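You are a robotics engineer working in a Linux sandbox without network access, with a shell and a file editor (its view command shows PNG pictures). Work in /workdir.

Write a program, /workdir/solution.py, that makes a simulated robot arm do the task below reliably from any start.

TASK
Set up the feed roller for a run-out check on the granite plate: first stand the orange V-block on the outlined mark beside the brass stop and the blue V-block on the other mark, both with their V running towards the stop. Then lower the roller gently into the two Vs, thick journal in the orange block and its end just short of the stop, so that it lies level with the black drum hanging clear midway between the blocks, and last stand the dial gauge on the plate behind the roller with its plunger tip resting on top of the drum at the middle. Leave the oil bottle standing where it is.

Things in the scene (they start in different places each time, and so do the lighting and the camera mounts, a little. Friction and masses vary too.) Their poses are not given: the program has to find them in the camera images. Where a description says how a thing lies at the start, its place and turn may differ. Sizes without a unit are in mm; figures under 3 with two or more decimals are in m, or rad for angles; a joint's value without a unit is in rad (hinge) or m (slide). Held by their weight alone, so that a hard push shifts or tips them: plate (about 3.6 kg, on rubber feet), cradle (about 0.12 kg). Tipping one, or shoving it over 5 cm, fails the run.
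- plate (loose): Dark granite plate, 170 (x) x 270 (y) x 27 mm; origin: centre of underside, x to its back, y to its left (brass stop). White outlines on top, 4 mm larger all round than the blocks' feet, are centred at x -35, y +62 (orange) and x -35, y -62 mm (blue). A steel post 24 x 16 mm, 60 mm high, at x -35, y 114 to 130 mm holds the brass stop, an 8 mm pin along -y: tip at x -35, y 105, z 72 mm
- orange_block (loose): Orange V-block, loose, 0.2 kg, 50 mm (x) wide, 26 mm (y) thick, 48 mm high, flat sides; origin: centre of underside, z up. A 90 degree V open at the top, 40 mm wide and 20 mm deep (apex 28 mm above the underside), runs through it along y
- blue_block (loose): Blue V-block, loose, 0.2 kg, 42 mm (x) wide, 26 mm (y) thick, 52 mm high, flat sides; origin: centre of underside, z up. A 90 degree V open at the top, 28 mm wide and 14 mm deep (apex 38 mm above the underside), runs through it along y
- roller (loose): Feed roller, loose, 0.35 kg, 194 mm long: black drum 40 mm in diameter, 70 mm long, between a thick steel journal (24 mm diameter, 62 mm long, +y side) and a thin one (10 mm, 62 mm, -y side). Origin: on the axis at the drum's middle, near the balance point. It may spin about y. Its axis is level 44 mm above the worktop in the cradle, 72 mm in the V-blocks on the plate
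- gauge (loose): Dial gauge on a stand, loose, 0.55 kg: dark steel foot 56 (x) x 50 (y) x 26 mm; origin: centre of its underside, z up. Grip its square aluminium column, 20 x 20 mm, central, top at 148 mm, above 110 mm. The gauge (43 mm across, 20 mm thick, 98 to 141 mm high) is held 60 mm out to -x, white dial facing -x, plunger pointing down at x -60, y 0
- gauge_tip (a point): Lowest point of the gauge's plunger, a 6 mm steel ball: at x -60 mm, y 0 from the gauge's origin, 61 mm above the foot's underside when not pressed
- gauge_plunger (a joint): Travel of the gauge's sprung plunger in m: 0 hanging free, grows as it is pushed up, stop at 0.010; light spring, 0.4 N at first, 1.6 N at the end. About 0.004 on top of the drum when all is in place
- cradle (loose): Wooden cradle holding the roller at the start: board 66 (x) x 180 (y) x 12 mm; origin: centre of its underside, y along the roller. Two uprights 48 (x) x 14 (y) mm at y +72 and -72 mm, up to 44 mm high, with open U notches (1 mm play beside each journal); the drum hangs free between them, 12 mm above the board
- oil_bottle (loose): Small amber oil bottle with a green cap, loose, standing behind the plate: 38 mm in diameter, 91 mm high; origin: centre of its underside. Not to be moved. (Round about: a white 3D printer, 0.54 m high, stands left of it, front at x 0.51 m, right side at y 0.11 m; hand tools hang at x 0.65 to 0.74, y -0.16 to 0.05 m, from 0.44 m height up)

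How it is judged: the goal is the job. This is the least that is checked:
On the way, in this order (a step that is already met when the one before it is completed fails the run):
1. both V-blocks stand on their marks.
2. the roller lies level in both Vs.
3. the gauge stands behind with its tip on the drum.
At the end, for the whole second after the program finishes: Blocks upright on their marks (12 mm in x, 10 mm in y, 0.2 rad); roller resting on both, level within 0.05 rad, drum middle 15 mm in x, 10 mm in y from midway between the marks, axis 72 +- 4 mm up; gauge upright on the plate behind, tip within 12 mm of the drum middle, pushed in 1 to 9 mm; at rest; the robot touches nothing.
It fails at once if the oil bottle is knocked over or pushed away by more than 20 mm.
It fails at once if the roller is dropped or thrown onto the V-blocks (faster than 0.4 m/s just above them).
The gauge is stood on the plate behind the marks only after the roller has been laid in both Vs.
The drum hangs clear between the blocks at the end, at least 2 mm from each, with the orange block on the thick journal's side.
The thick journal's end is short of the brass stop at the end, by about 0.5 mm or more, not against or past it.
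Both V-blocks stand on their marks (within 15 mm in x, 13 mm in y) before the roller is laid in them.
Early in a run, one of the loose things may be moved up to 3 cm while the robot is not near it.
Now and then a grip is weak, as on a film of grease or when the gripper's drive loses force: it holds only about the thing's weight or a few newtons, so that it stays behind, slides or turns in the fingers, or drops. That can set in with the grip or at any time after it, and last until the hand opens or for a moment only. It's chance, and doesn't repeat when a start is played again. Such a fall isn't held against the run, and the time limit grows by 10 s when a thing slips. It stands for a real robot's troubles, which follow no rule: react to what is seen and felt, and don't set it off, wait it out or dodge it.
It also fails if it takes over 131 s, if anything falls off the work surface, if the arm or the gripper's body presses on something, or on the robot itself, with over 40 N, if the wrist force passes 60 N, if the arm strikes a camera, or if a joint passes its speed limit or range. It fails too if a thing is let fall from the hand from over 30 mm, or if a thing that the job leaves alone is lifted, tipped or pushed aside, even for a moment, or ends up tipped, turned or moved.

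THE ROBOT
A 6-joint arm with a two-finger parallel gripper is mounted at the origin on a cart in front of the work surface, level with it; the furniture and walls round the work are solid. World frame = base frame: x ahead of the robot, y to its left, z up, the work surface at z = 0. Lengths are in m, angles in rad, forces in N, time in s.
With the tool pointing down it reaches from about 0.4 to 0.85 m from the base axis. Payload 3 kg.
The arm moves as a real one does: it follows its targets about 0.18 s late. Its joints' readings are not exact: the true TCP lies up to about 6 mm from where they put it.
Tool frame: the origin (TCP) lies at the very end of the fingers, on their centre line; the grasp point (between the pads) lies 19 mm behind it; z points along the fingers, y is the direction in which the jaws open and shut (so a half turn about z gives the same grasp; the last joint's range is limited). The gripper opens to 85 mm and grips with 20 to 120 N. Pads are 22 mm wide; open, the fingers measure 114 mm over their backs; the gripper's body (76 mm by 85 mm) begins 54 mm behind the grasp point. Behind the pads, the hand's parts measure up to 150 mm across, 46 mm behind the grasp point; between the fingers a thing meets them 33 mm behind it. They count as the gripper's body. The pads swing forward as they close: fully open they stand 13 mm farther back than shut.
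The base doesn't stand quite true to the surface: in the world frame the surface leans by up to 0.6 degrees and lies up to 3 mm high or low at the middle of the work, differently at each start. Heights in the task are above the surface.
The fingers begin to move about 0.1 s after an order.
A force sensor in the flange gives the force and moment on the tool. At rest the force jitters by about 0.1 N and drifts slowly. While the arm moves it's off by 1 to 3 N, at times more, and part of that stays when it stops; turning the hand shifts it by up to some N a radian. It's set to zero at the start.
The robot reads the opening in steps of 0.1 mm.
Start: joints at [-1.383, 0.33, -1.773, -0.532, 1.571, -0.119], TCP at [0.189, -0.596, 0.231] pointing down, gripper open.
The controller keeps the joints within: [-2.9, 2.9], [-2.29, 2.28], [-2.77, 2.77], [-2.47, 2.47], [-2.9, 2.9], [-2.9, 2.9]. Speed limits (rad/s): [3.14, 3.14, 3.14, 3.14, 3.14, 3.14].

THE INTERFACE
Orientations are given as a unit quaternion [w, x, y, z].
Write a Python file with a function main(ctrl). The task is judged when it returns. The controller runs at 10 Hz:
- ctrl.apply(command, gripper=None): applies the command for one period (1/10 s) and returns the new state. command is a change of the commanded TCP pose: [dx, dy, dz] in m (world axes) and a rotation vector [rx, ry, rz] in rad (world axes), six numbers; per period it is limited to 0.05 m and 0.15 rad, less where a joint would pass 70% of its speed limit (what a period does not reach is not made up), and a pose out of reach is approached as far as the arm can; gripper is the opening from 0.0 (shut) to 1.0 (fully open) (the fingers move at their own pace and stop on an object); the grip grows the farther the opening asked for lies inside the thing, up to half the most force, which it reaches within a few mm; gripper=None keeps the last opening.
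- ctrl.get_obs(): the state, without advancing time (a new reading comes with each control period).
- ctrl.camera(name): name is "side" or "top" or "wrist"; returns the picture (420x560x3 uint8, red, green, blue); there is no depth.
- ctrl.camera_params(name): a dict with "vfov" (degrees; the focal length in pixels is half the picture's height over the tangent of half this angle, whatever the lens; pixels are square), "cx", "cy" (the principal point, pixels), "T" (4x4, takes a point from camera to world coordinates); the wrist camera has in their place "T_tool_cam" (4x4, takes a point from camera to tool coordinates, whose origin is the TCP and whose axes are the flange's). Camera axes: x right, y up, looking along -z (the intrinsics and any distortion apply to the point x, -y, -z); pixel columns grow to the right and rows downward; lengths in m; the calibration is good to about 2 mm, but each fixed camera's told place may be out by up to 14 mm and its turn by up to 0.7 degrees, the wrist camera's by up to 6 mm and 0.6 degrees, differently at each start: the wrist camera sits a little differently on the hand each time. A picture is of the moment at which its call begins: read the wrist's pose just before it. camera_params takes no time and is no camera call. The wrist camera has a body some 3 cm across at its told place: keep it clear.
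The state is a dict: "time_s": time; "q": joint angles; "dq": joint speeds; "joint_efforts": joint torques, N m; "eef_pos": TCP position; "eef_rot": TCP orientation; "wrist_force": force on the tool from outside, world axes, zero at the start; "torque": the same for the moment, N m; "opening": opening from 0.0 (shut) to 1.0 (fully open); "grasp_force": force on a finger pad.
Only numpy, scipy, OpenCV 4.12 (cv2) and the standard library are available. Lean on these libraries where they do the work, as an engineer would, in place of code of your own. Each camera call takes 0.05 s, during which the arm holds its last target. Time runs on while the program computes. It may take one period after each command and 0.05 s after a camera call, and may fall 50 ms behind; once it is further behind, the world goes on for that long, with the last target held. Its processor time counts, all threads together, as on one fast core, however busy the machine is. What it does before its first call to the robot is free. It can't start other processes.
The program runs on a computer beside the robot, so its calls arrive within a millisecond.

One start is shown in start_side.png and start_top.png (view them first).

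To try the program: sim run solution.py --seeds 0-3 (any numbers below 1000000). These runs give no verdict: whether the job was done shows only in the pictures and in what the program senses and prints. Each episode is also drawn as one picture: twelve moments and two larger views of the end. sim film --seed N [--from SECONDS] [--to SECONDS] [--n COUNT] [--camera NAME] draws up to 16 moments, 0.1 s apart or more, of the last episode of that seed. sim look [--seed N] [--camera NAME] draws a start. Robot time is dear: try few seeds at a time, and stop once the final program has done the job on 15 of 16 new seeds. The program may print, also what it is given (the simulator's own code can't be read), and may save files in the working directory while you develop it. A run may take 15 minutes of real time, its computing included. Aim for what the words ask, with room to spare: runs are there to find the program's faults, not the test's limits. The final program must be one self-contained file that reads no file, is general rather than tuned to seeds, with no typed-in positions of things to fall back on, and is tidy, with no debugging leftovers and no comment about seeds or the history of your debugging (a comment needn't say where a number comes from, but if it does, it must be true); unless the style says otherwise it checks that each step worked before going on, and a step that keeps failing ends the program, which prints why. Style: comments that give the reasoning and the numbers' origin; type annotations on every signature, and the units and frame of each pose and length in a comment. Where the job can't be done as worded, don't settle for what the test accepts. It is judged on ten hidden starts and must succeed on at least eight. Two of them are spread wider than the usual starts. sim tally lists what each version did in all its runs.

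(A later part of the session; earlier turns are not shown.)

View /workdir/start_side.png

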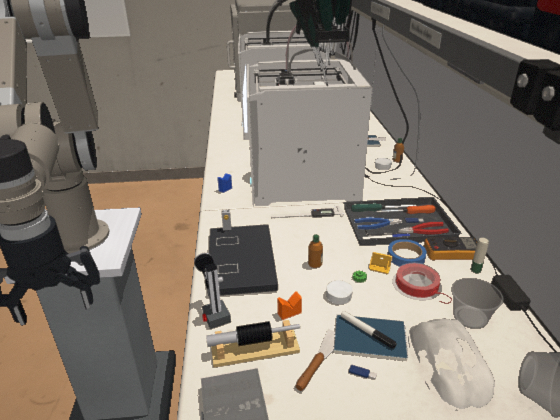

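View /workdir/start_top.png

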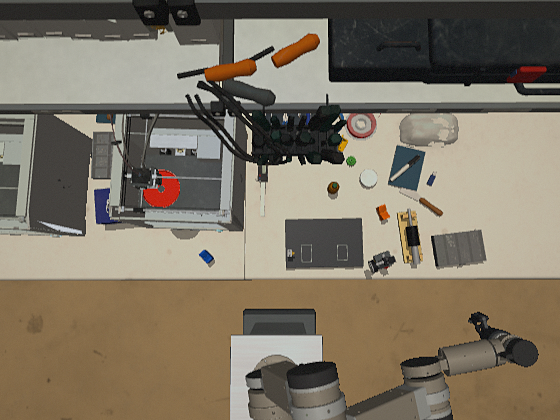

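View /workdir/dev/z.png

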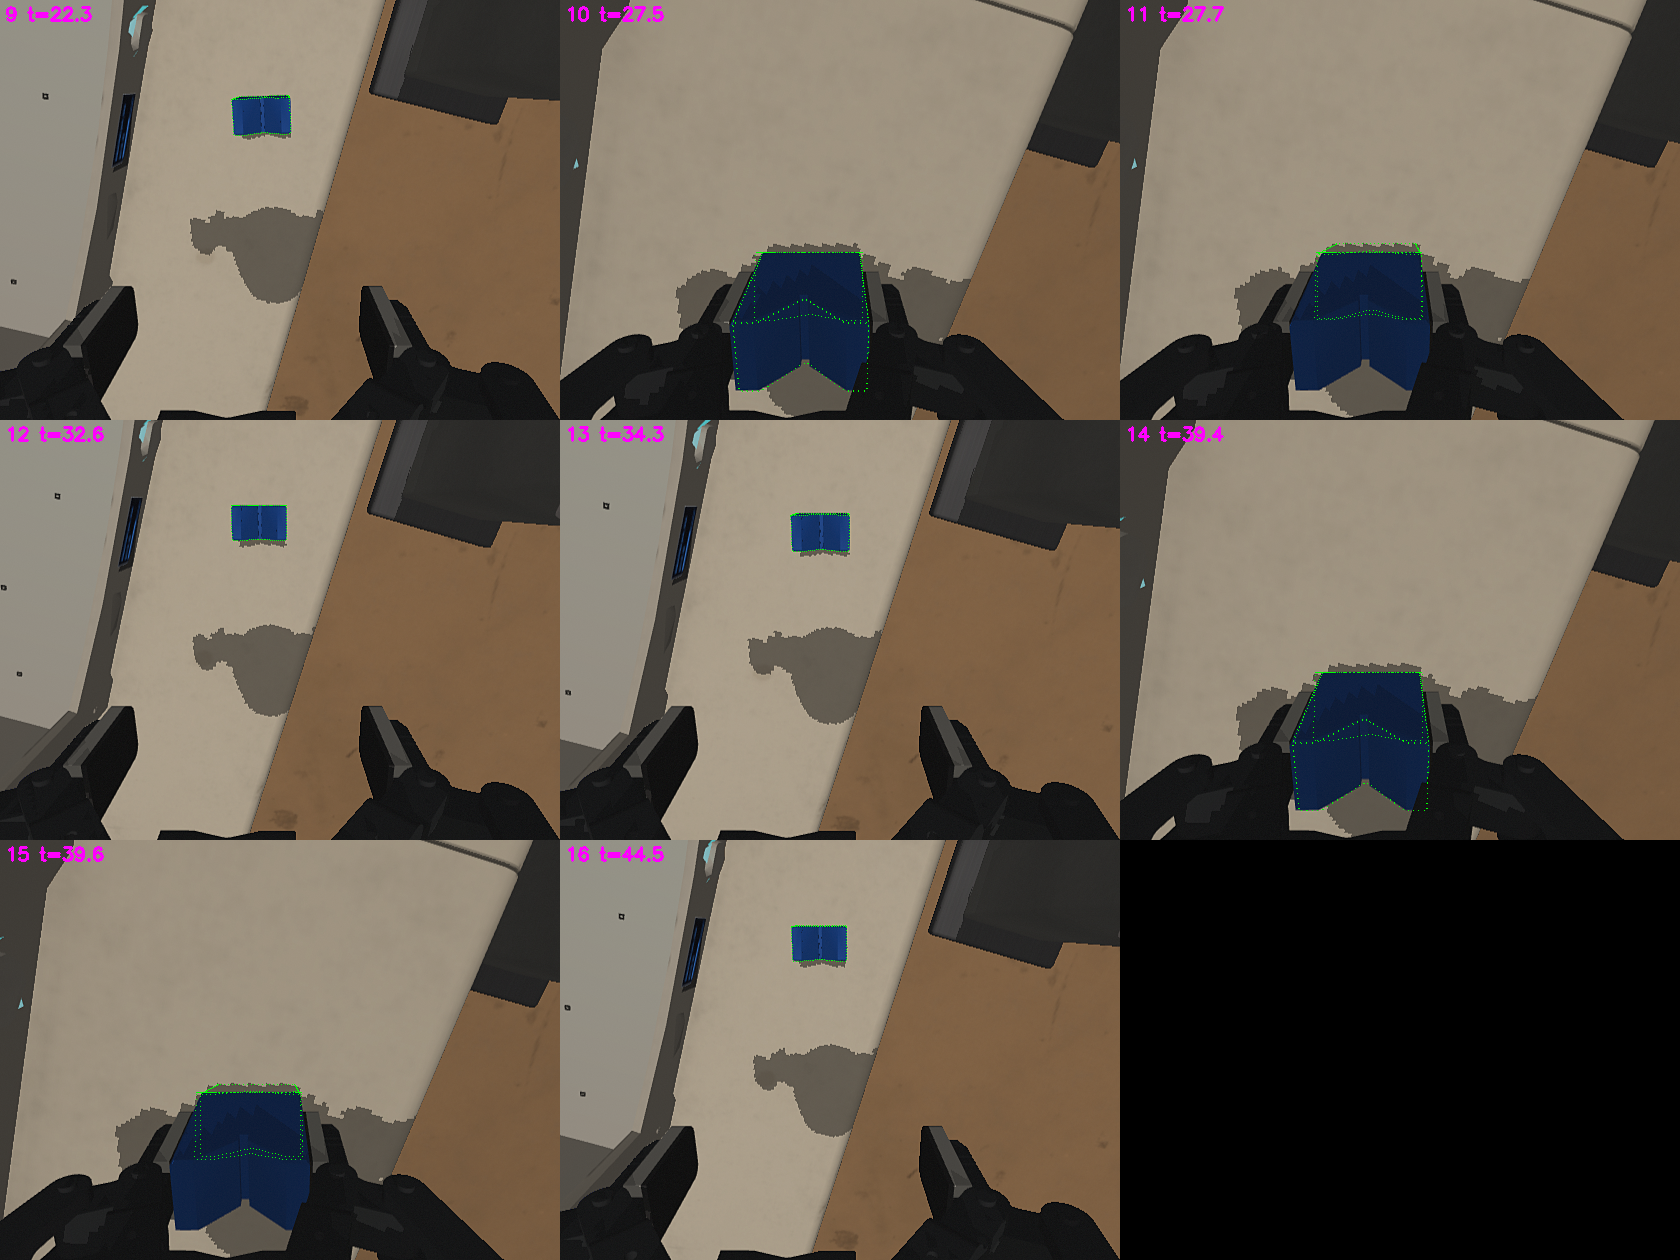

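```bash
cd /workdir; cat dev/part1.py | sed -n 1,330p
```

```bash
cd /workdir; cat dev/part1.py | sed -n 330,600p; ls -lt dev/data | head -60; cat dev/util.py
```

```text
"""Set up a feed roller for a run-out check: V-blocks, then roller, then dial gauge.

Every thing is modelled as a union of convex parts. The same models are matched
against the pictures (coarsely in the top camera, finely in the wrist camera) and
used to check grasps and paths for clearance. Each step is: look, grasp, carry,
look at what is in the hand, set down by touch, and look again to check.

Units are m, rad, N and s, except the models, which are typed in mm as in the task.
A pose is a 4x4 matrix taking points from a thing's (or the tool's) own frame to
the world frame, unless its comment names another frame.
"""
from __future__ import annotations

from contextlib import suppress
from dataclasses import dataclass, replace
from functools import cached_property, lru_cache
from heapq import heappop, heappush
from itertools import product
from typing import Any, Callable, Iterable, Iterator, Sequence

import cv2
import numpy as np
from scipy.spatial import ConvexHull
from scipy.spatial.transform import Rotation

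Array = np.ndarray
MM = 1e-3
UP = np.array([0.0, 0.0, 1.0])

cv2.setNumThreads(1)  # all threads' time is charged, so more of them gain nothing


# ---------------------------------------------------------------- poses

def shift(x: float = 0.0, y: float = 0.0, z: float = 0.0) -> Array:
    """Pure translation, m."""
    pose = np.eye(4)
    pose[:3, 3] = x, y, z
    return pose


def turn(x: float = 0.0, y: float = 0.0, z: float = 0.0) -> Array:
    """Pure rotation by a rotation vector, rad."""
    pose = np.eye(4)
    pose[:3, :3] = cv2.Rodrigues(np.array([x, y, z], float))[0]
    return pose


def moved(pose: Array, points: Array) -> Array:
    """Points (..., 3) taken from the pose's own frame to its parent frame, m."""
    return points @ pose[:3, :3].T + pose[:3, 3]


def twist(start: Array, end: Array) -> Array:
    """Translation (m) and rotation vector (rad) from one pose to another, parent axes."""
    rotvec = Rotation.from_matrix(end[:3, :3] @ start[:3, :3].T).as_rotvec()
    return np.r_[end[:3, 3] - start[:3, 3], rotvec]


def twisted(pose: Array, change: Array) -> Array:
    """The pose after a twist (see above), turned about its own origin."""
    result = turn(*change[3:]) @ pose
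    result[:3, 3] = pose[:3, 3] + change[:3]
    return result


def heading(pose: Array) -> float:
    """Turn of a pose about its parent's z, rad, read off y, as the roller may spin about y."""
    return float(np.arctan2(-pose[0, 1], pose[1, 1]))


# ---------------------------------------------------------------- models

class Part:
    """A convex solid of one colour; corners given in mm, kept in m, in the thing's frame."""

    def __init__(self, corners: Iterable[Sequence[float]], colour: str = "") -> None:
        self.corners = np.array(list(corners), float) * MM
        self.colour = colour
        self.hull = ConvexHull(self.corners)
        self.planes = np.unique(self.hull.equations.round(7), axis=0)  # outward normal, offset

    def edge_samples(self, spacing: float) -> Array:
        """Rows of point (m), tangent and the two adjoining faces' normals."""
        rows, normals = [], self.hull.equations[:, :3]
        for face, corner in product(range(len(normals)), range(3)):
            other = self.hull.neighbors[face, corner]
            if other < face or normals[face] @ normals[other] > 0.9999:
                continue
            a, b = self.corners[np.delete(self.hull.simplices[face], corner)]
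            rows += [np.r_[p, t, normals[face], normals[other]] for p, t in along(a, b, spacing)]
        return np.array(rows)

    def face_samples(self, spacing: float) -> Array:
        """Rows of point (m) and normal, scattered evenly over the surface."""
        rng = np.random.default_rng(0)
        triangles = self.corners[self.hull.simplices]
        sides = triangles[:, 1:] - triangles[:, :1]
        area = np.linalg.norm(np.cross(sides[:, 0], sides[:, 1]), axis=1) / 2
        faces = np.searchsorted(np.cumsum(area), np.arange(0, area.sum() * 0.999, spacing ** 2))
        points = np.einsum("nk,nkd->nd", rng.dirichlet(np.ones(3), len(faces)), triangles[faces])
        return np.c_[points, self.hull.equations[faces, :3]]


def along(a: Array, b: Array, spacing: float) -> list[tuple[Array, Array]]:
    """Evenly spaced points (m) on the segment a-b, each with its unit tangent."""
    length = np.linalg.norm(b - a)
    count = max(1, round(length / spacing))
    return [(a + (b - a) * (i + 0.5) / count, (b - a) / length) for i in range(count)]


def box(x: Sequence[float], y: Sequence[float], z: Sequence[float], colour: str = "") -> Part:
    """Box from its extents, mm."""
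    return Part(product(x, y, z), colour)


def rod(axis: int, centre: Sequence[float], rings: Sequence[tuple[float, float]],
        colour: str = "", sides: int = 24) -> Part:
    """Turned part along an axis (0, 1, 2) through centre; rings are (place, radius), mm."""
    angles = np.arange(sides) * 2 * np.pi / sides
    return Part((np.roll([place, r * np.cos(a), r * np.sin(a)], axis) + centre
                 for place, r in rings for a in angles), colour)


class Shape:
    """A union of parts, with painted lines (pairs of ends, mm) on faces that look up."""

    def __init__(self, parts: list[Part], spacing: float = 3 * MM,
                 lines: Sequence[Array] = ()) -> None:
        self.parts = parts
        self.planes = np.vstack([part.planes for part in parts])
        self.starts = np.cumsum([0] + [len(part.planes) for part in parts[:-1]])
        self.corners = np.vstack([part.corners for part in parts])
        edges = np.vstack([part.edge_samples(spacing) for part in parts])
        edges = edges[(self.distances(edges[:, :3]) < 0.1 * MM).sum(1) == 1]  # not the seams
        painted = [np.r_[p, t, UP, UP] for a, b in lines for p, t in along(a * MM, b * MM, 2 * MM)]
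        self.edges = np.vstack([edges, *painted])
        self.painted = np.arange(len(self.edges)) >= len(edges)
        faces = [part.face_samples(2 * spacing) for part in parts]
        self.skin = np.vstack(faces)
        self.skin_colour = np.repeat([part.colour for part in parts], [len(f) for f in faces])

    def distances(self, points: Array) -> Array:
        """Lower bounds (n, parts) of the points' distances from each part, m; inside is < 0."""
        return np.maximum.reduceat(points @ self.planes[:, :3].T + self.planes[:, 3], self.starts, 1)

    def hides(self, points: Array, eye: Array) -> Array:
        """Which points (m, own frame) lie behind the shape as seen from eye."""
        margin = 0.3 * MM  # so that a part doesn't hide its own surface
        height = points @ self.planes[:, :3].T + self.planes[:, 3] + margin
        slope = self.planes[:, :3] @ eye + self.planes[:, 3] + margin - height
        crossing = -height / np.where(np.abs(slope) < 1e-9, 1e-9, slope)
        enter = np.maximum.reduceat(np.where(slope < 0, crossing, 0.0), self.starts, 1)
        leave = np.minimum.reduceat(np.where(slope < 0, 1.0, crossing), self.starts, 1)
        return (enter < leave).any(1)

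    def visible_edges(self, eye: Array, most: int) -> Array:
        """Indices of about `most` edge samples that draw a line as seen from eye (own frame)."""
        ray = eye - self.edges[:, :3]
        first, second = self.edges[:, 6:9], self.edges[:, 9:12]
        facing = ((ray * first).sum(1) > 0).astype(int) + ((ray * second).sum(1) > 0)
        crease = (first * second).sum(1) < 0.5
        index = thinned(np.flatnonzero((facing == 1) | ((facing == 2) & (crease | self.painted))), most)
        return index[~self.hides(self.edges[index, :3], eye)]

    def visible_skin(self, eye: Array, most: int) -> Array:
        """Indices of about `most` coloured surface samples seen from eye (own frame)."""
        ray = eye - self.skin[:, :3]
        facing = (ray * self.skin[:, 3:]).sum(1) > 0.3 * np.linalg.norm(ray, axis=1)
        index = thinned(np.flatnonzero(facing & (self.skin_colour != "")), most)
        return index[~self.hides(self.skin[index, :3], eye)]


def thinned(items: Array, most: int) -> Array:
    """At most `most` of the items, evenly spread."""
    return items[np.linspace(0, len(items) - 1, min(most, len(items))).astype(int)]


def v_block(width: float, height: float, depth: float, colour: str) -> Shape:
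    """V-block from its sizes (mm) as two convex halves."""
    outline = [(0, 0), (width / 2, 0), (width / 2, height), (depth, height), (0, height - depth)]
    return Shape([Part([(side * x, y, z) for x, z in outline for y in (-13, 13)], colour)
                  for side in (-1, 1)], 2 * MM)


def mark(y: float, width: float) -> list[Array]:
    """The four painted sides (mm, plate frame) round the foot of a block of this width."""
    corners = np.array([(-35 + i * (width / 2 + 4), y + j * 17, 27)
                        for i, j in ((1, 1), (1, -1), (-1, -1), (-1, 1))])
    return [corners[[k, k - 1]] for k in range(4)]


# Sizes are the task's; what it leaves out (the gauge's details, the bottle's neck) is from pictures.
PLATE = Shape([box((-85, 85), (-135, 135), (0, 27), "dark"), box((-47, -23), (114, 130), (27, 87)),
               rod(1, (-35, 0, 72), [(105, 4), (114, 4)], sides=8)],
              6 * MM, mark(62, 50) + mark(-62, 42))
ORANGE = v_block(50, 48, 20, "orange")
BLUE = v_block(42, 52, 14, "blue")
ROLLER = Shape([rod(1, (0, 0, 0), [(-35, 20), (35, 20)], "black"),
                rod(1, (0, 0, 0), [(35, 12), (97, 12)], "steel"),
                rod(1, (0, 0, 0), [(-97, 5), (-35, 5)], "steel")])
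GAUGE = Shape([box((-28, 28), (-25, 25), (0, 26), "dark"),  # foot
               box((-10, 10), (-10, 10), (26, 146)),  # column
               box((-10.7, 10.7), (-10.7, 10.7), (146, 148), "black"),  # its cap
               box((-16, -3), (-14, 14), (84, 100), "black"),  # clamp
               rod(0, (0, 0, 92), [(-54, 5.3), (-16, 5.3)], sides=12),  # arm
               rod(0, (0, 0, 119.5), [(-64.3, 20.8), (-51.5, 20.8)], "black"),  # dial's case
               rod(0, (0, 0, 119.5), [(-69, 20.8), (-64.3, 21.3)]),  # its bezel
               rod(2, (-60, 0, 0), [(61, 2), (99, 4)], sides=8),  # plunger
               rod(1, (0, 0, 13), [(-30, 8), (-25, 8)], "red", sides=12)])  # knob
CRADLE = Shape([box((-33, 33), (-90, 90), (0, 12), "wood")]
               + [box((side * gap, side * 24), (y - 7, y + 7), (12, 44), "wood")
                  for y, gap in ((72, 13), (-72, 6)) for side in (-1, 1)], 4 * MM)
BOTTLE = Shape([rod(2, (0, 0, 0), [(0, 19), (58, 19), (72, 9)], "amber"),
                rod(2, (0, 0, 0), [(74, 9), (91, 9)], "green")])
# The fully open pads (tool frame): black rubber on a grey backing.
PADS = Shape([box((-11, 11), (side * inner, side * outer), (-50.5, -13.3), colour) for side in (-1, 1)
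              for inner, outer, colour in ((42.5, 44.2, "black"), (44.5, 49.2, ""))], 1.5 * MM)
# The printer and the hanging tools (world frame), extended away from the work.
FURNITURE = Shape([box((510, 900), (110, 600), (0, 540)), box((650, 1200), (-160, 50), (440, 800))], 0.1)


def pad_setback(opening: float) -> float:
    """How far the finger tips stand behind the TCP at an opening, both mm.

    The fingers swing on links; 57 mm links give the task's 13 mm when fully open."""
    return 57 - float(np.sqrt(57 ** 2 - (opening / 2 - 6) ** 2))


@lru_cache(maxsize=None)
def hand_parts(opening: int) -> list[Part]:
    """Palm, fingers and their links at an opening (mm), tool frame."""
    half, tip = opening / 2, -pad_setback(opening)
    parts = [box((-17, 17), (-30, 30), (-100, -73))]
    for side in (-1, 1):
        finger = [(half, tip), (half + 9, tip), (half + 15, tip - 20), (half + 15, tip - 38), (half, tip - 38)]
        links = [(half, tip - 38), (half + 15, tip - 36), (half + 33, tip - 46), (half + 33, tip - 56),
                 (65 + half / 5, -90), (65 + half / 5, -112), (5, -100)]
        parts += [Part((x, side * y, z) for x in (-12, 12) for y, z in finger),
                  Part((x, side * y, z) for x in (-19, 19) for y, z in links)]
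    return parts


@lru_cache(maxsize=None)
def hand_points(opening: int) -> Array:
    """Points (m, tool frame) over the fingers, body, wrist and camera at an opening (mm)."""
    fingers = hand_parts(opening)
    bulk = [box((-38, 38), (-43, 43), (-162, -73)), rod(2, (0, 0, 0), [(-285, 45), (-162, 45)], sides=12),
            box((59, 99), (-11, 29), (-162, -122))]  # the camera, with room for its uncertain place
    return np.vstack([part.edge_samples(10 * MM)[:, :3] for part in fingers]
                     + [part.edge_samples(20 * MM)[:, :3] for part in bulk]
                     + [part.face_samples(18 * MM)[:, :3] for part in fingers + bulk]
                     + [part.corners for part in fingers + bulk])


# ---------------------------------------------------------------- vision

def ramp(value: Array, low: float, high: float) -> Array:
    """0 at low, 1 at high (which may be the smaller), linear between."""
    return np.clip((value - low) / (high - low), 0, 1)


class View:
    """One picture with its camera; `camera` is a pose with x right, y down, z ahead."""

    ORIENTATIONS = 8

    def __init__(self, image: Array, params: dict[str, Any], camera: Array) -> None:
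        self.image = image
        self.camera = camera
        self.focal = image.shape[0] / 2 / np.tan(np.radians(params["vfov"]) / 2)
        self.centre = np.array([params["cx"], params["cy"]])
        self.free = np.zeros(image.shape[:2], np.uint8)  # 1 where the scene can be seen
        self.free[3:-3, 3:-3] = 1
        self._responses: dict[int, Array] = {}

    def project(self, points: Array) -> Array:
        """Pixels (..., 2) of world points (..., 3)."""
        local = (points - self.camera[:3, 3].astype(points.dtype)) @ self.camera[:3, :3].astype(points.dtype)
        scale = float(self.focal) / np.maximum(local[..., 2:], 0.01)
        return local[..., :2] * scale + self.centre.astype(points.dtype)

    def index(self, points: Array) -> Array:
        """Flat pixel index of world points; those out of view land on the masked border."""
        height, width = self.free.shape
        pixels = (self.project(points) + 0.5).astype(np.int32)
        return np.clip(pixels[..., 1], 0, height - 1) * width + np.clip(pixels[..., 0], 0, width - 1)

    def sees(self, points: Array) -> Array:
        """Which world points are in the picture and not behind the hand."""
        return self.free.ravel()[self.index(points)] > 0

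    def eye_in(self, pose: Array) -> Array:
        """The camera's place in a thing's frame, m."""
        return (self.camera[:3, 3] - pose[:3, 3]) @ pose[:3, :3]

    def mask_out(self, parts: list[Part], pose: Array) -> None:
        """Mark the pixels covered by these parts, and a few more round them, as blind."""
        for part in parts:
            outline = cv2.convexHull(self.project(moved(pose, part.corners)).astype(np.int32))
            cv2.fillConvexPoly(self.free, outline, 0)
            cv2.polylines(self.free, [outline], True, 0, 9)

    @cached_property
    def tone(self) -> Array:
        """Square root of the picture, 0..1, which evens out edges in light and in shadow."""
        return cv2.GaussianBlur(np.sqrt(self.image.astype(np.float32) / 255), (0, 0), 0.7)

    @cached_property
    def colours(self) -> dict[str, Array]:
        """For each colour of the models, how well (0..1) each pixel shows it."""
        pixels = self.image[::8, ::8].reshape(-1, 3).astype(np.float32)
        light = pixels.min(1)
        white = np.maximum(pixels[light >= np.percentile(light, 90)].mean(0), 60)  # the worktop
        hue, sat, value = cv2.split(cv2.cvtColor(self.image.astype(np.float32) / white, cv2.COLOR_RGB2HSV))

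        def tint(centre: float, width: float, least: float) -> Array:
            """Hue within `width` degrees of centre, saturation over `least`."""
            off = np.abs(hue - centre)
            return (ramp(np.minimum(off, 360 - off), width + 5, width) * ramp(sat, 0.6 * least, least)
                    * ramp(value, 0.08, 0.14))

        grey = ramp(sat * value, 0.16, 0.10)
        return {"orange": tint(17, 12, 0.55) * ramp(value, 0.25, 0.4), "blue": tint(228, 25, 0.33),
                "red": tint(0, 9, 0.55), "green": tint(150, 30, 0.25), "amber": tint(27, 12, 0.33),
                "wood": tint(40, 12, 0.3) * ramp(value, 0.3, 0.45), "steel": grey * ramp(value, 0.2, 0.3),
                "dark": grey * ramp(value, 0.85, 0.5), "black": grey * ramp(value, 0.7, 0.3)}

    def edge_response(self, reach: int) -> Array:
        """(orientation, flat pixel): strength (0..1) of an edge within `reach` pixels."""
```

```text
        """(orientation, flat pixel): strength (0..1) of an edge within `reach` pixels."""
        if not self._responses:
            dx, dy = (cv2.split(cv2.Sobel(self.tone, -1, i, 1 - i, scale=1 / 8)) for i in (1, 0))
            xx, yy, xy = (sum(a * b for a, b in zip(*pair)) for pair in ((dx, dx), (dy, dy), (dx, dy)))
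            size, doubled = cv2.cartToPolar(xx - yy, 2 * xy)
            strength = (255 * ramp(np.sqrt(size), 0.01, 0.06)).astype(np.uint8)
            nearest = (doubled * (self.ORIENTATIONS / np.pi)).astype(np.uint8)  # in half bins
            apart = np.arange(256) / 2 + 0.25 - np.arange(self.ORIENTATIONS)[:, None]
            agreement = 255 * np.maximum(np.cos(apart * 2 * np.pi / self.ORIENTATIONS), 0) ** 2
            self._responses[0] = np.array([cv2.multiply(strength, cv2.LUT(nearest, row), scale=1 / 255)
                                           for row in agreement.astype(np.uint8)])
        if reach not in self._responses:
            kernel = np.ones((2 * reach + 1,) * 2, np.uint8)
            self._responses[reach] = np.array([cv2.blur(cv2.dilate(layer, kernel), (reach + 1 | 1,) * 2)
                                               for layer in self._responses[0]])
        return self._responses[reach].reshape(self.ORIENTATIONS, -1)

    def edge_pixels(self, edges: Array, pose: Array) -> tuple[Array, Array, Array]:
        """World points, pixels and unit pixel normals of a shape's edge samples."""
        points = moved(pose, edges[:, :3])
        pixels = self.project(points)
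        tangent = self.project(points + edges[:, 3:6] @ pose[:3, :3].T * MM) - pixels
        tangent /= np.linalg.norm(tangent, axis=1, keepdims=True) + 1e-9
        return points, pixels, tangent[:, ::-1] * (1, -1)


def match_scores(view: View, shape: Shape, pose: Array, offsets: Array, reach: int,
                 samples: int, others: Sequence[tuple[Shape, Array]] = (), blind: float = 1.0) -> Array:
    """How well (0..1) edges and colours agree with the pose shifted by each world offset (m).

    A sample out of sight scores 0.3, between a miss and a hit, and has the weight `blind`."""
    eye = view.eye_in(pose) - offsets.mean(0) @ pose[:3, :3]
    edges, skin = shape.visible_edges(eye, samples), shape.visible_skin(eye, samples // 2)
    edges = edges[~hidden(view, moved(pose, shape.edges[edges, :3]), others)]
    skin = skin[~hidden(view, moved(pose, shape.skin[skin, :3]), others)]
    offsets = offsets.astype(np.float32)[:, None]

    def mean(values: Array, pixels: Array) -> Array:
        """Weighted mean over the samples of each offset."""
        seen = view.free.ravel()[pixels]
        count = seen.sum(1)
        unseen = blind * (seen.shape[1] - count)
        return ((values * seen).sum(1) + 0.3 * unseen) / np.maximum(count + unseen, 1)

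    points, _, normals = view.edge_pixels(shape.edges[edges], pose)
    bins = np.round(np.arctan2(normals[:, 1], normals[:, 0]) * view.ORIENTATIONS / np.pi).astype(int)
    index = view.index(points.astype(np.float32) + offsets)
    response = view.edge_response(reach)[bins % view.ORIENTATIONS, index] / np.float32(255)
    edge_score = mean(response, index)
    index = view.index(moved(pose, shape.skin[skin, :3]).astype(np.float32) + offsets)
    response = np.zeros(index.shape, np.float32)
    for colour in set(shape.skin_colour[skin]):
        chosen = shape.skin_colour[skin] == colour
        response[:, chosen] = view.colours[colour].ravel()[index[:, chosen]]
    return np.sqrt(edge_score * mean(response, index))


def hidden(view: View, points: Array, others: Sequence[tuple[Shape, Array]]) -> Array:
    """Which world points lie behind one of the other things (shape, pose)."""
    result = np.zeros(len(points), bool)
    for shape, pose in others:
        result |= shape.hides((points - pose[:3, 3]) @ pose[:3, :3], view.eye_in(pose))
    return result


def edge_offsets(view: View, pixels: Array, normals: Array, painted: Array,
                 reach: float) -> tuple[Array, Array]:
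    """Distance (pixels) along each normal to the likeliest edge or white line, and its strength."""
    steps = np.arange(-reach - 2, reach + 2.1, 0.5)
    grid = (pixels[:, None] + steps[:, None] * normals[:, None]).astype(np.float32)
    profile = cv2.remap(view.tone, grid, None, cv2.INTER_LINEAR, borderMode=cv2.BORDER_REPLICATE)
    step = np.linalg.norm(profile[:, 6:-2] - profile[:, 2:-6], axis=2)
    ridge = (profile[:, 4:-4] - np.maximum(profile[:, :-8], profile[:, 8:])).sum(2)
    strength, steps = np.where(painted[:, None], np.maximum(ridge, 0), step), steps[4:-4]
    left, mid, right = strength[:, :-2], strength[:, 1:-1], strength[:, 2:]
    merit = np.sqrt(mid) * ((mid >= left) & (mid >= right)) * np.exp(-(steps[1:-1] / reach) ** 2)
    at = np.arange(len(pixels)), merit.argmax(1)
    fraction = 0.5 * (right[at] - left[at]) / np.maximum(2 * mid[at] - left[at] - right[at], 1e-6)
    return steps[1:-1][at[1]] + 0.5 * np.clip(fraction, -1, 1), mid[at] * (merit[at] > 0)


def fit_edges(view: View, shape: Shape, pose: Array, freedom: Array, reaches: Sequence[float],
              others: Sequence[tuple[Shape, Array]] = ()) -> Array:
    """The pose refined so that the shape's edges fall on the picture's (robust Gauss-Newton).

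    Each row of `freedom` is a world twist by which the pose may plausibly be off (1 sigma)."""
    total = np.zeros(len(freedom))
    for reach in reaches:
        index = shape.visible_edges(view.eye_in(pose), 400)
        points = moved(pose, shape.edges[index, :3])
        index = index[view.sees(points) & ~hidden(view, points, others)]
        if len(index) < 12:
            break
        points, pixels, normals = view.edge_pixels(shape.edges[index], pose)
        error, strength = edge_offsets(view, pixels, normals, shape.painted[index], reach)
        motion = freedom[:, None, :3] + np.cross(freedom[:, None, 3:], points - pose[:3, 3])
        jacobian = ((view.project(points + 1e-3 * motion) - pixels) * normals).sum(2).T / 1e-3
        change = np.zeros(len(freedom))
        for _ in range(4):
            # Neighbouring samples err together, so each counts as if good to 2 pixels only.
            weight = ramp(strength, 0.02, 0.12) / (1 + ((error - jacobian @ change) / (reach / 4)) ** 2) / 2 ** 2
            change = np.linalg.solve(jacobian.T * weight @ jacobian + np.eye(len(freedom)),
                                     jacobian.T * weight @ error - total)
        total += change
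        pose = twisted(pose, change @ freedom)
    return pose


def search(view: View, shape: Shape, starts: Sequence[Array], offsets: Array, step: float, freedom: Array,
           others: Sequence[tuple[Shape, Array]] = (), key: tuple[str, Array] | None = None) -> tuple[float, Array]:
    """Best match (score, pose): each start pose is tried at each world offset (m, `step` apart),
    and the best few are refined. A key (colour, point in the shape's frame) speeds up wide searches:
    only places where that point shows that colour are tried."""
    distance = np.linalg.norm(view.eye_in(shift(*offsets.mean(0)) @ starts[0]))
    reach = max(1, round(0.6 * step * view.focal / distance))
    rough = []
    for start in starts:
        tried = offsets
        if key:
            index = view.index(moved(start, key[1]) + offsets)
            tried = offsets[view.colours[key[0]].ravel()[index] * view.free.ravel()[index] > 0.3]
        if len(tried):
            scores = match_scores(view, shape, start, tried, reach, 100, others)
            rough.append((scores.max(), shift(*tried[scores.argmax()]) @ start))
    if not rough:
        return 0.0, starts[0]
    rough.sort(key=lambda item: -item[0])
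    reaches = (2 * reach + 2, 2 * reach + 2, reach + 2, 3, 2)
    here = np.zeros((1, 3))
    best = max((fit_edges(view, shape, pose, freedom, reaches, others) for _, pose in rough[:3]),
               key=lambda pose: match_scores(view, shape, pose, here, 1, 300, others)[0])
    return float(match_scores(view, shape, best, here, 1, 300, others, blind=0.15)[0]), best


def grid(x: Sequence[float], y: Sequence[float], step: float) -> Array:
    """Horizontal offsets (n, 3) covering the given ranges, m."""
    xs, ys = np.meshgrid(np.arange(x[0], x[1] + step / 2, step), np.arange(y[0], y[1] + step / 2, step))
    return np.c_[xs.ravel(), ys.ravel(), np.zeros(xs.size)]
total 586588
-rw-r--r-- 1 agent agent 26793048 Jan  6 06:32 r_e13e3.pkl
-rw-r--r-- 1 agent agent 18114328 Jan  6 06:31 r_f21a9.pkl
-rw-r--r-- 1 agent agent 15247378 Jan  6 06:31 r_ca0ce.pkl
-rw-r--r-- 1 agent agent 15225705 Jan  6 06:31 r_87df3.pkl
-rw-r--r-- 1 agent agent 18854940 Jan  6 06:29 r_4d6e2.pkl
-rw-r--r-- 1 agent agent 18152966 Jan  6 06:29 r_f99a5.pkl
-rw-r--r-- 1 agent agent 18863166 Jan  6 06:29 r_09ee0.pkl
-rw-r--r-- 1 agent agent 15257256 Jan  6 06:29 r_0f4fd.pkl
-rw-r--r-- 1 agent agent 25282762 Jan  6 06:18 r_7442f.pkl
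-rw-r--r-- 1 agent agent 18053188 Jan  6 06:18 r_e92e2.pkl
-rw-r--r-- 1 agent agent 23880667 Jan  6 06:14 r_c8a79.pkl
-rw-r--r-- 1 agent agent 20964134 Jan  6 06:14 r_61eeb.pkl
-rw-r--r-- 1 agent agent 25370610 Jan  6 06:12 r_88f04.pkl
-rw-r--r-- 1 agent agent 21769944 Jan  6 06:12 r_73168.pkl
-rw-r--r-- 1 agent agent 17390805 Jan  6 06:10 r_dabf6.pkl
-rw-r--r-- 1 agent agent 20264381 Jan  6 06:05 r_4119f.pkl
-rw-r--r-- 1 agent agent 11471144 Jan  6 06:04 r_34c4c.pkl
-rw-r--r-- 1 agent agent 15939541 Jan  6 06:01 r_765e0.pkl
-rw-r--r-- 1 agent agent 15911682 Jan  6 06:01 r_74cd9.pkl
-rw-r--r-- 1 agent agent 15944846 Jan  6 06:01 r_81934.pkl
-rw-r--r-- 1 agent agent 15936435 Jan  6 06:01 r_419c5.pkl
-rw-r--r-- 1 agent agent 18093416 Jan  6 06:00 r_a7731.pkl
-rw-r--r-- 1 agent agent 18093193 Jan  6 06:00 r_5ec5d.pkl
-rw-r--r-- 1 agent agent 15925163 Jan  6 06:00 r_9c996.pkl
-rw-r--r-- 1 agent agent 15911370 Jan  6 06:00 r_d19f3.pkl
-rw-r--r-- 1 agent agent 15936825 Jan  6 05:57 r_0efb8.pkl
-rw-r--r-- 1 agent agent 15934796 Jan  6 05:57 r_dee42.pkl
-rw-r--r-- 1 agent agent 15930116 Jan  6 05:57 r_336ac.pkl
-rw-r--r-- 1 agent agent 15887194 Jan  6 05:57 r_50d56.pkl
-rw-r--r-- 1 agent agent 15917853 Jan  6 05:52 r_472cd.pkl
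-rw-r--r-- 1 agent agent 15918216 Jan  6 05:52 r_6d312.pkl
-rw-r--r-- 1 agent agent 16624944 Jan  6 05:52 r_311f8.pkl
-rw-r--r-- 1 agent agent  8578010 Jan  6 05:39 a2_1546.pkl
-rw-r--r-- 1 agent agent  8578010 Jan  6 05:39 a1_1543.pkl
-rw-r--r-- 1 agent agent  8578010 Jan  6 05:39 a0_1544.pkl
import pickle,glob,sys,time
sys.path.insert(0,'/workdir/dev')
import numpy as np,cv2
from scipy.spatial.transform import Rotation
np.set_printoptions(precision=4,suppress=True,linewidth=170)
FLIP=np.diag([1.,-1,-1,1])
def tool(o):
    T=np.eye(4);T[:3,:3]=Rotation.from_quat(o['eef_rot'],scalar_first=True).as_matrix();T[:3,3]=o['eef_pos'];return T
def draw(img,view,shape,pose,k=1,col=(0,255,0)):
    from part1 import moved
    i=shape.visible_edges(view.eye_in(pose),1500)
    for p in view.project(moved(pose,shape.edges[i,:3])):
        cv2.circle(img,(int((p[0]+.5)*k),int((p[1]+.5)*k)),0 if k<2 else 1,col,-1)
```

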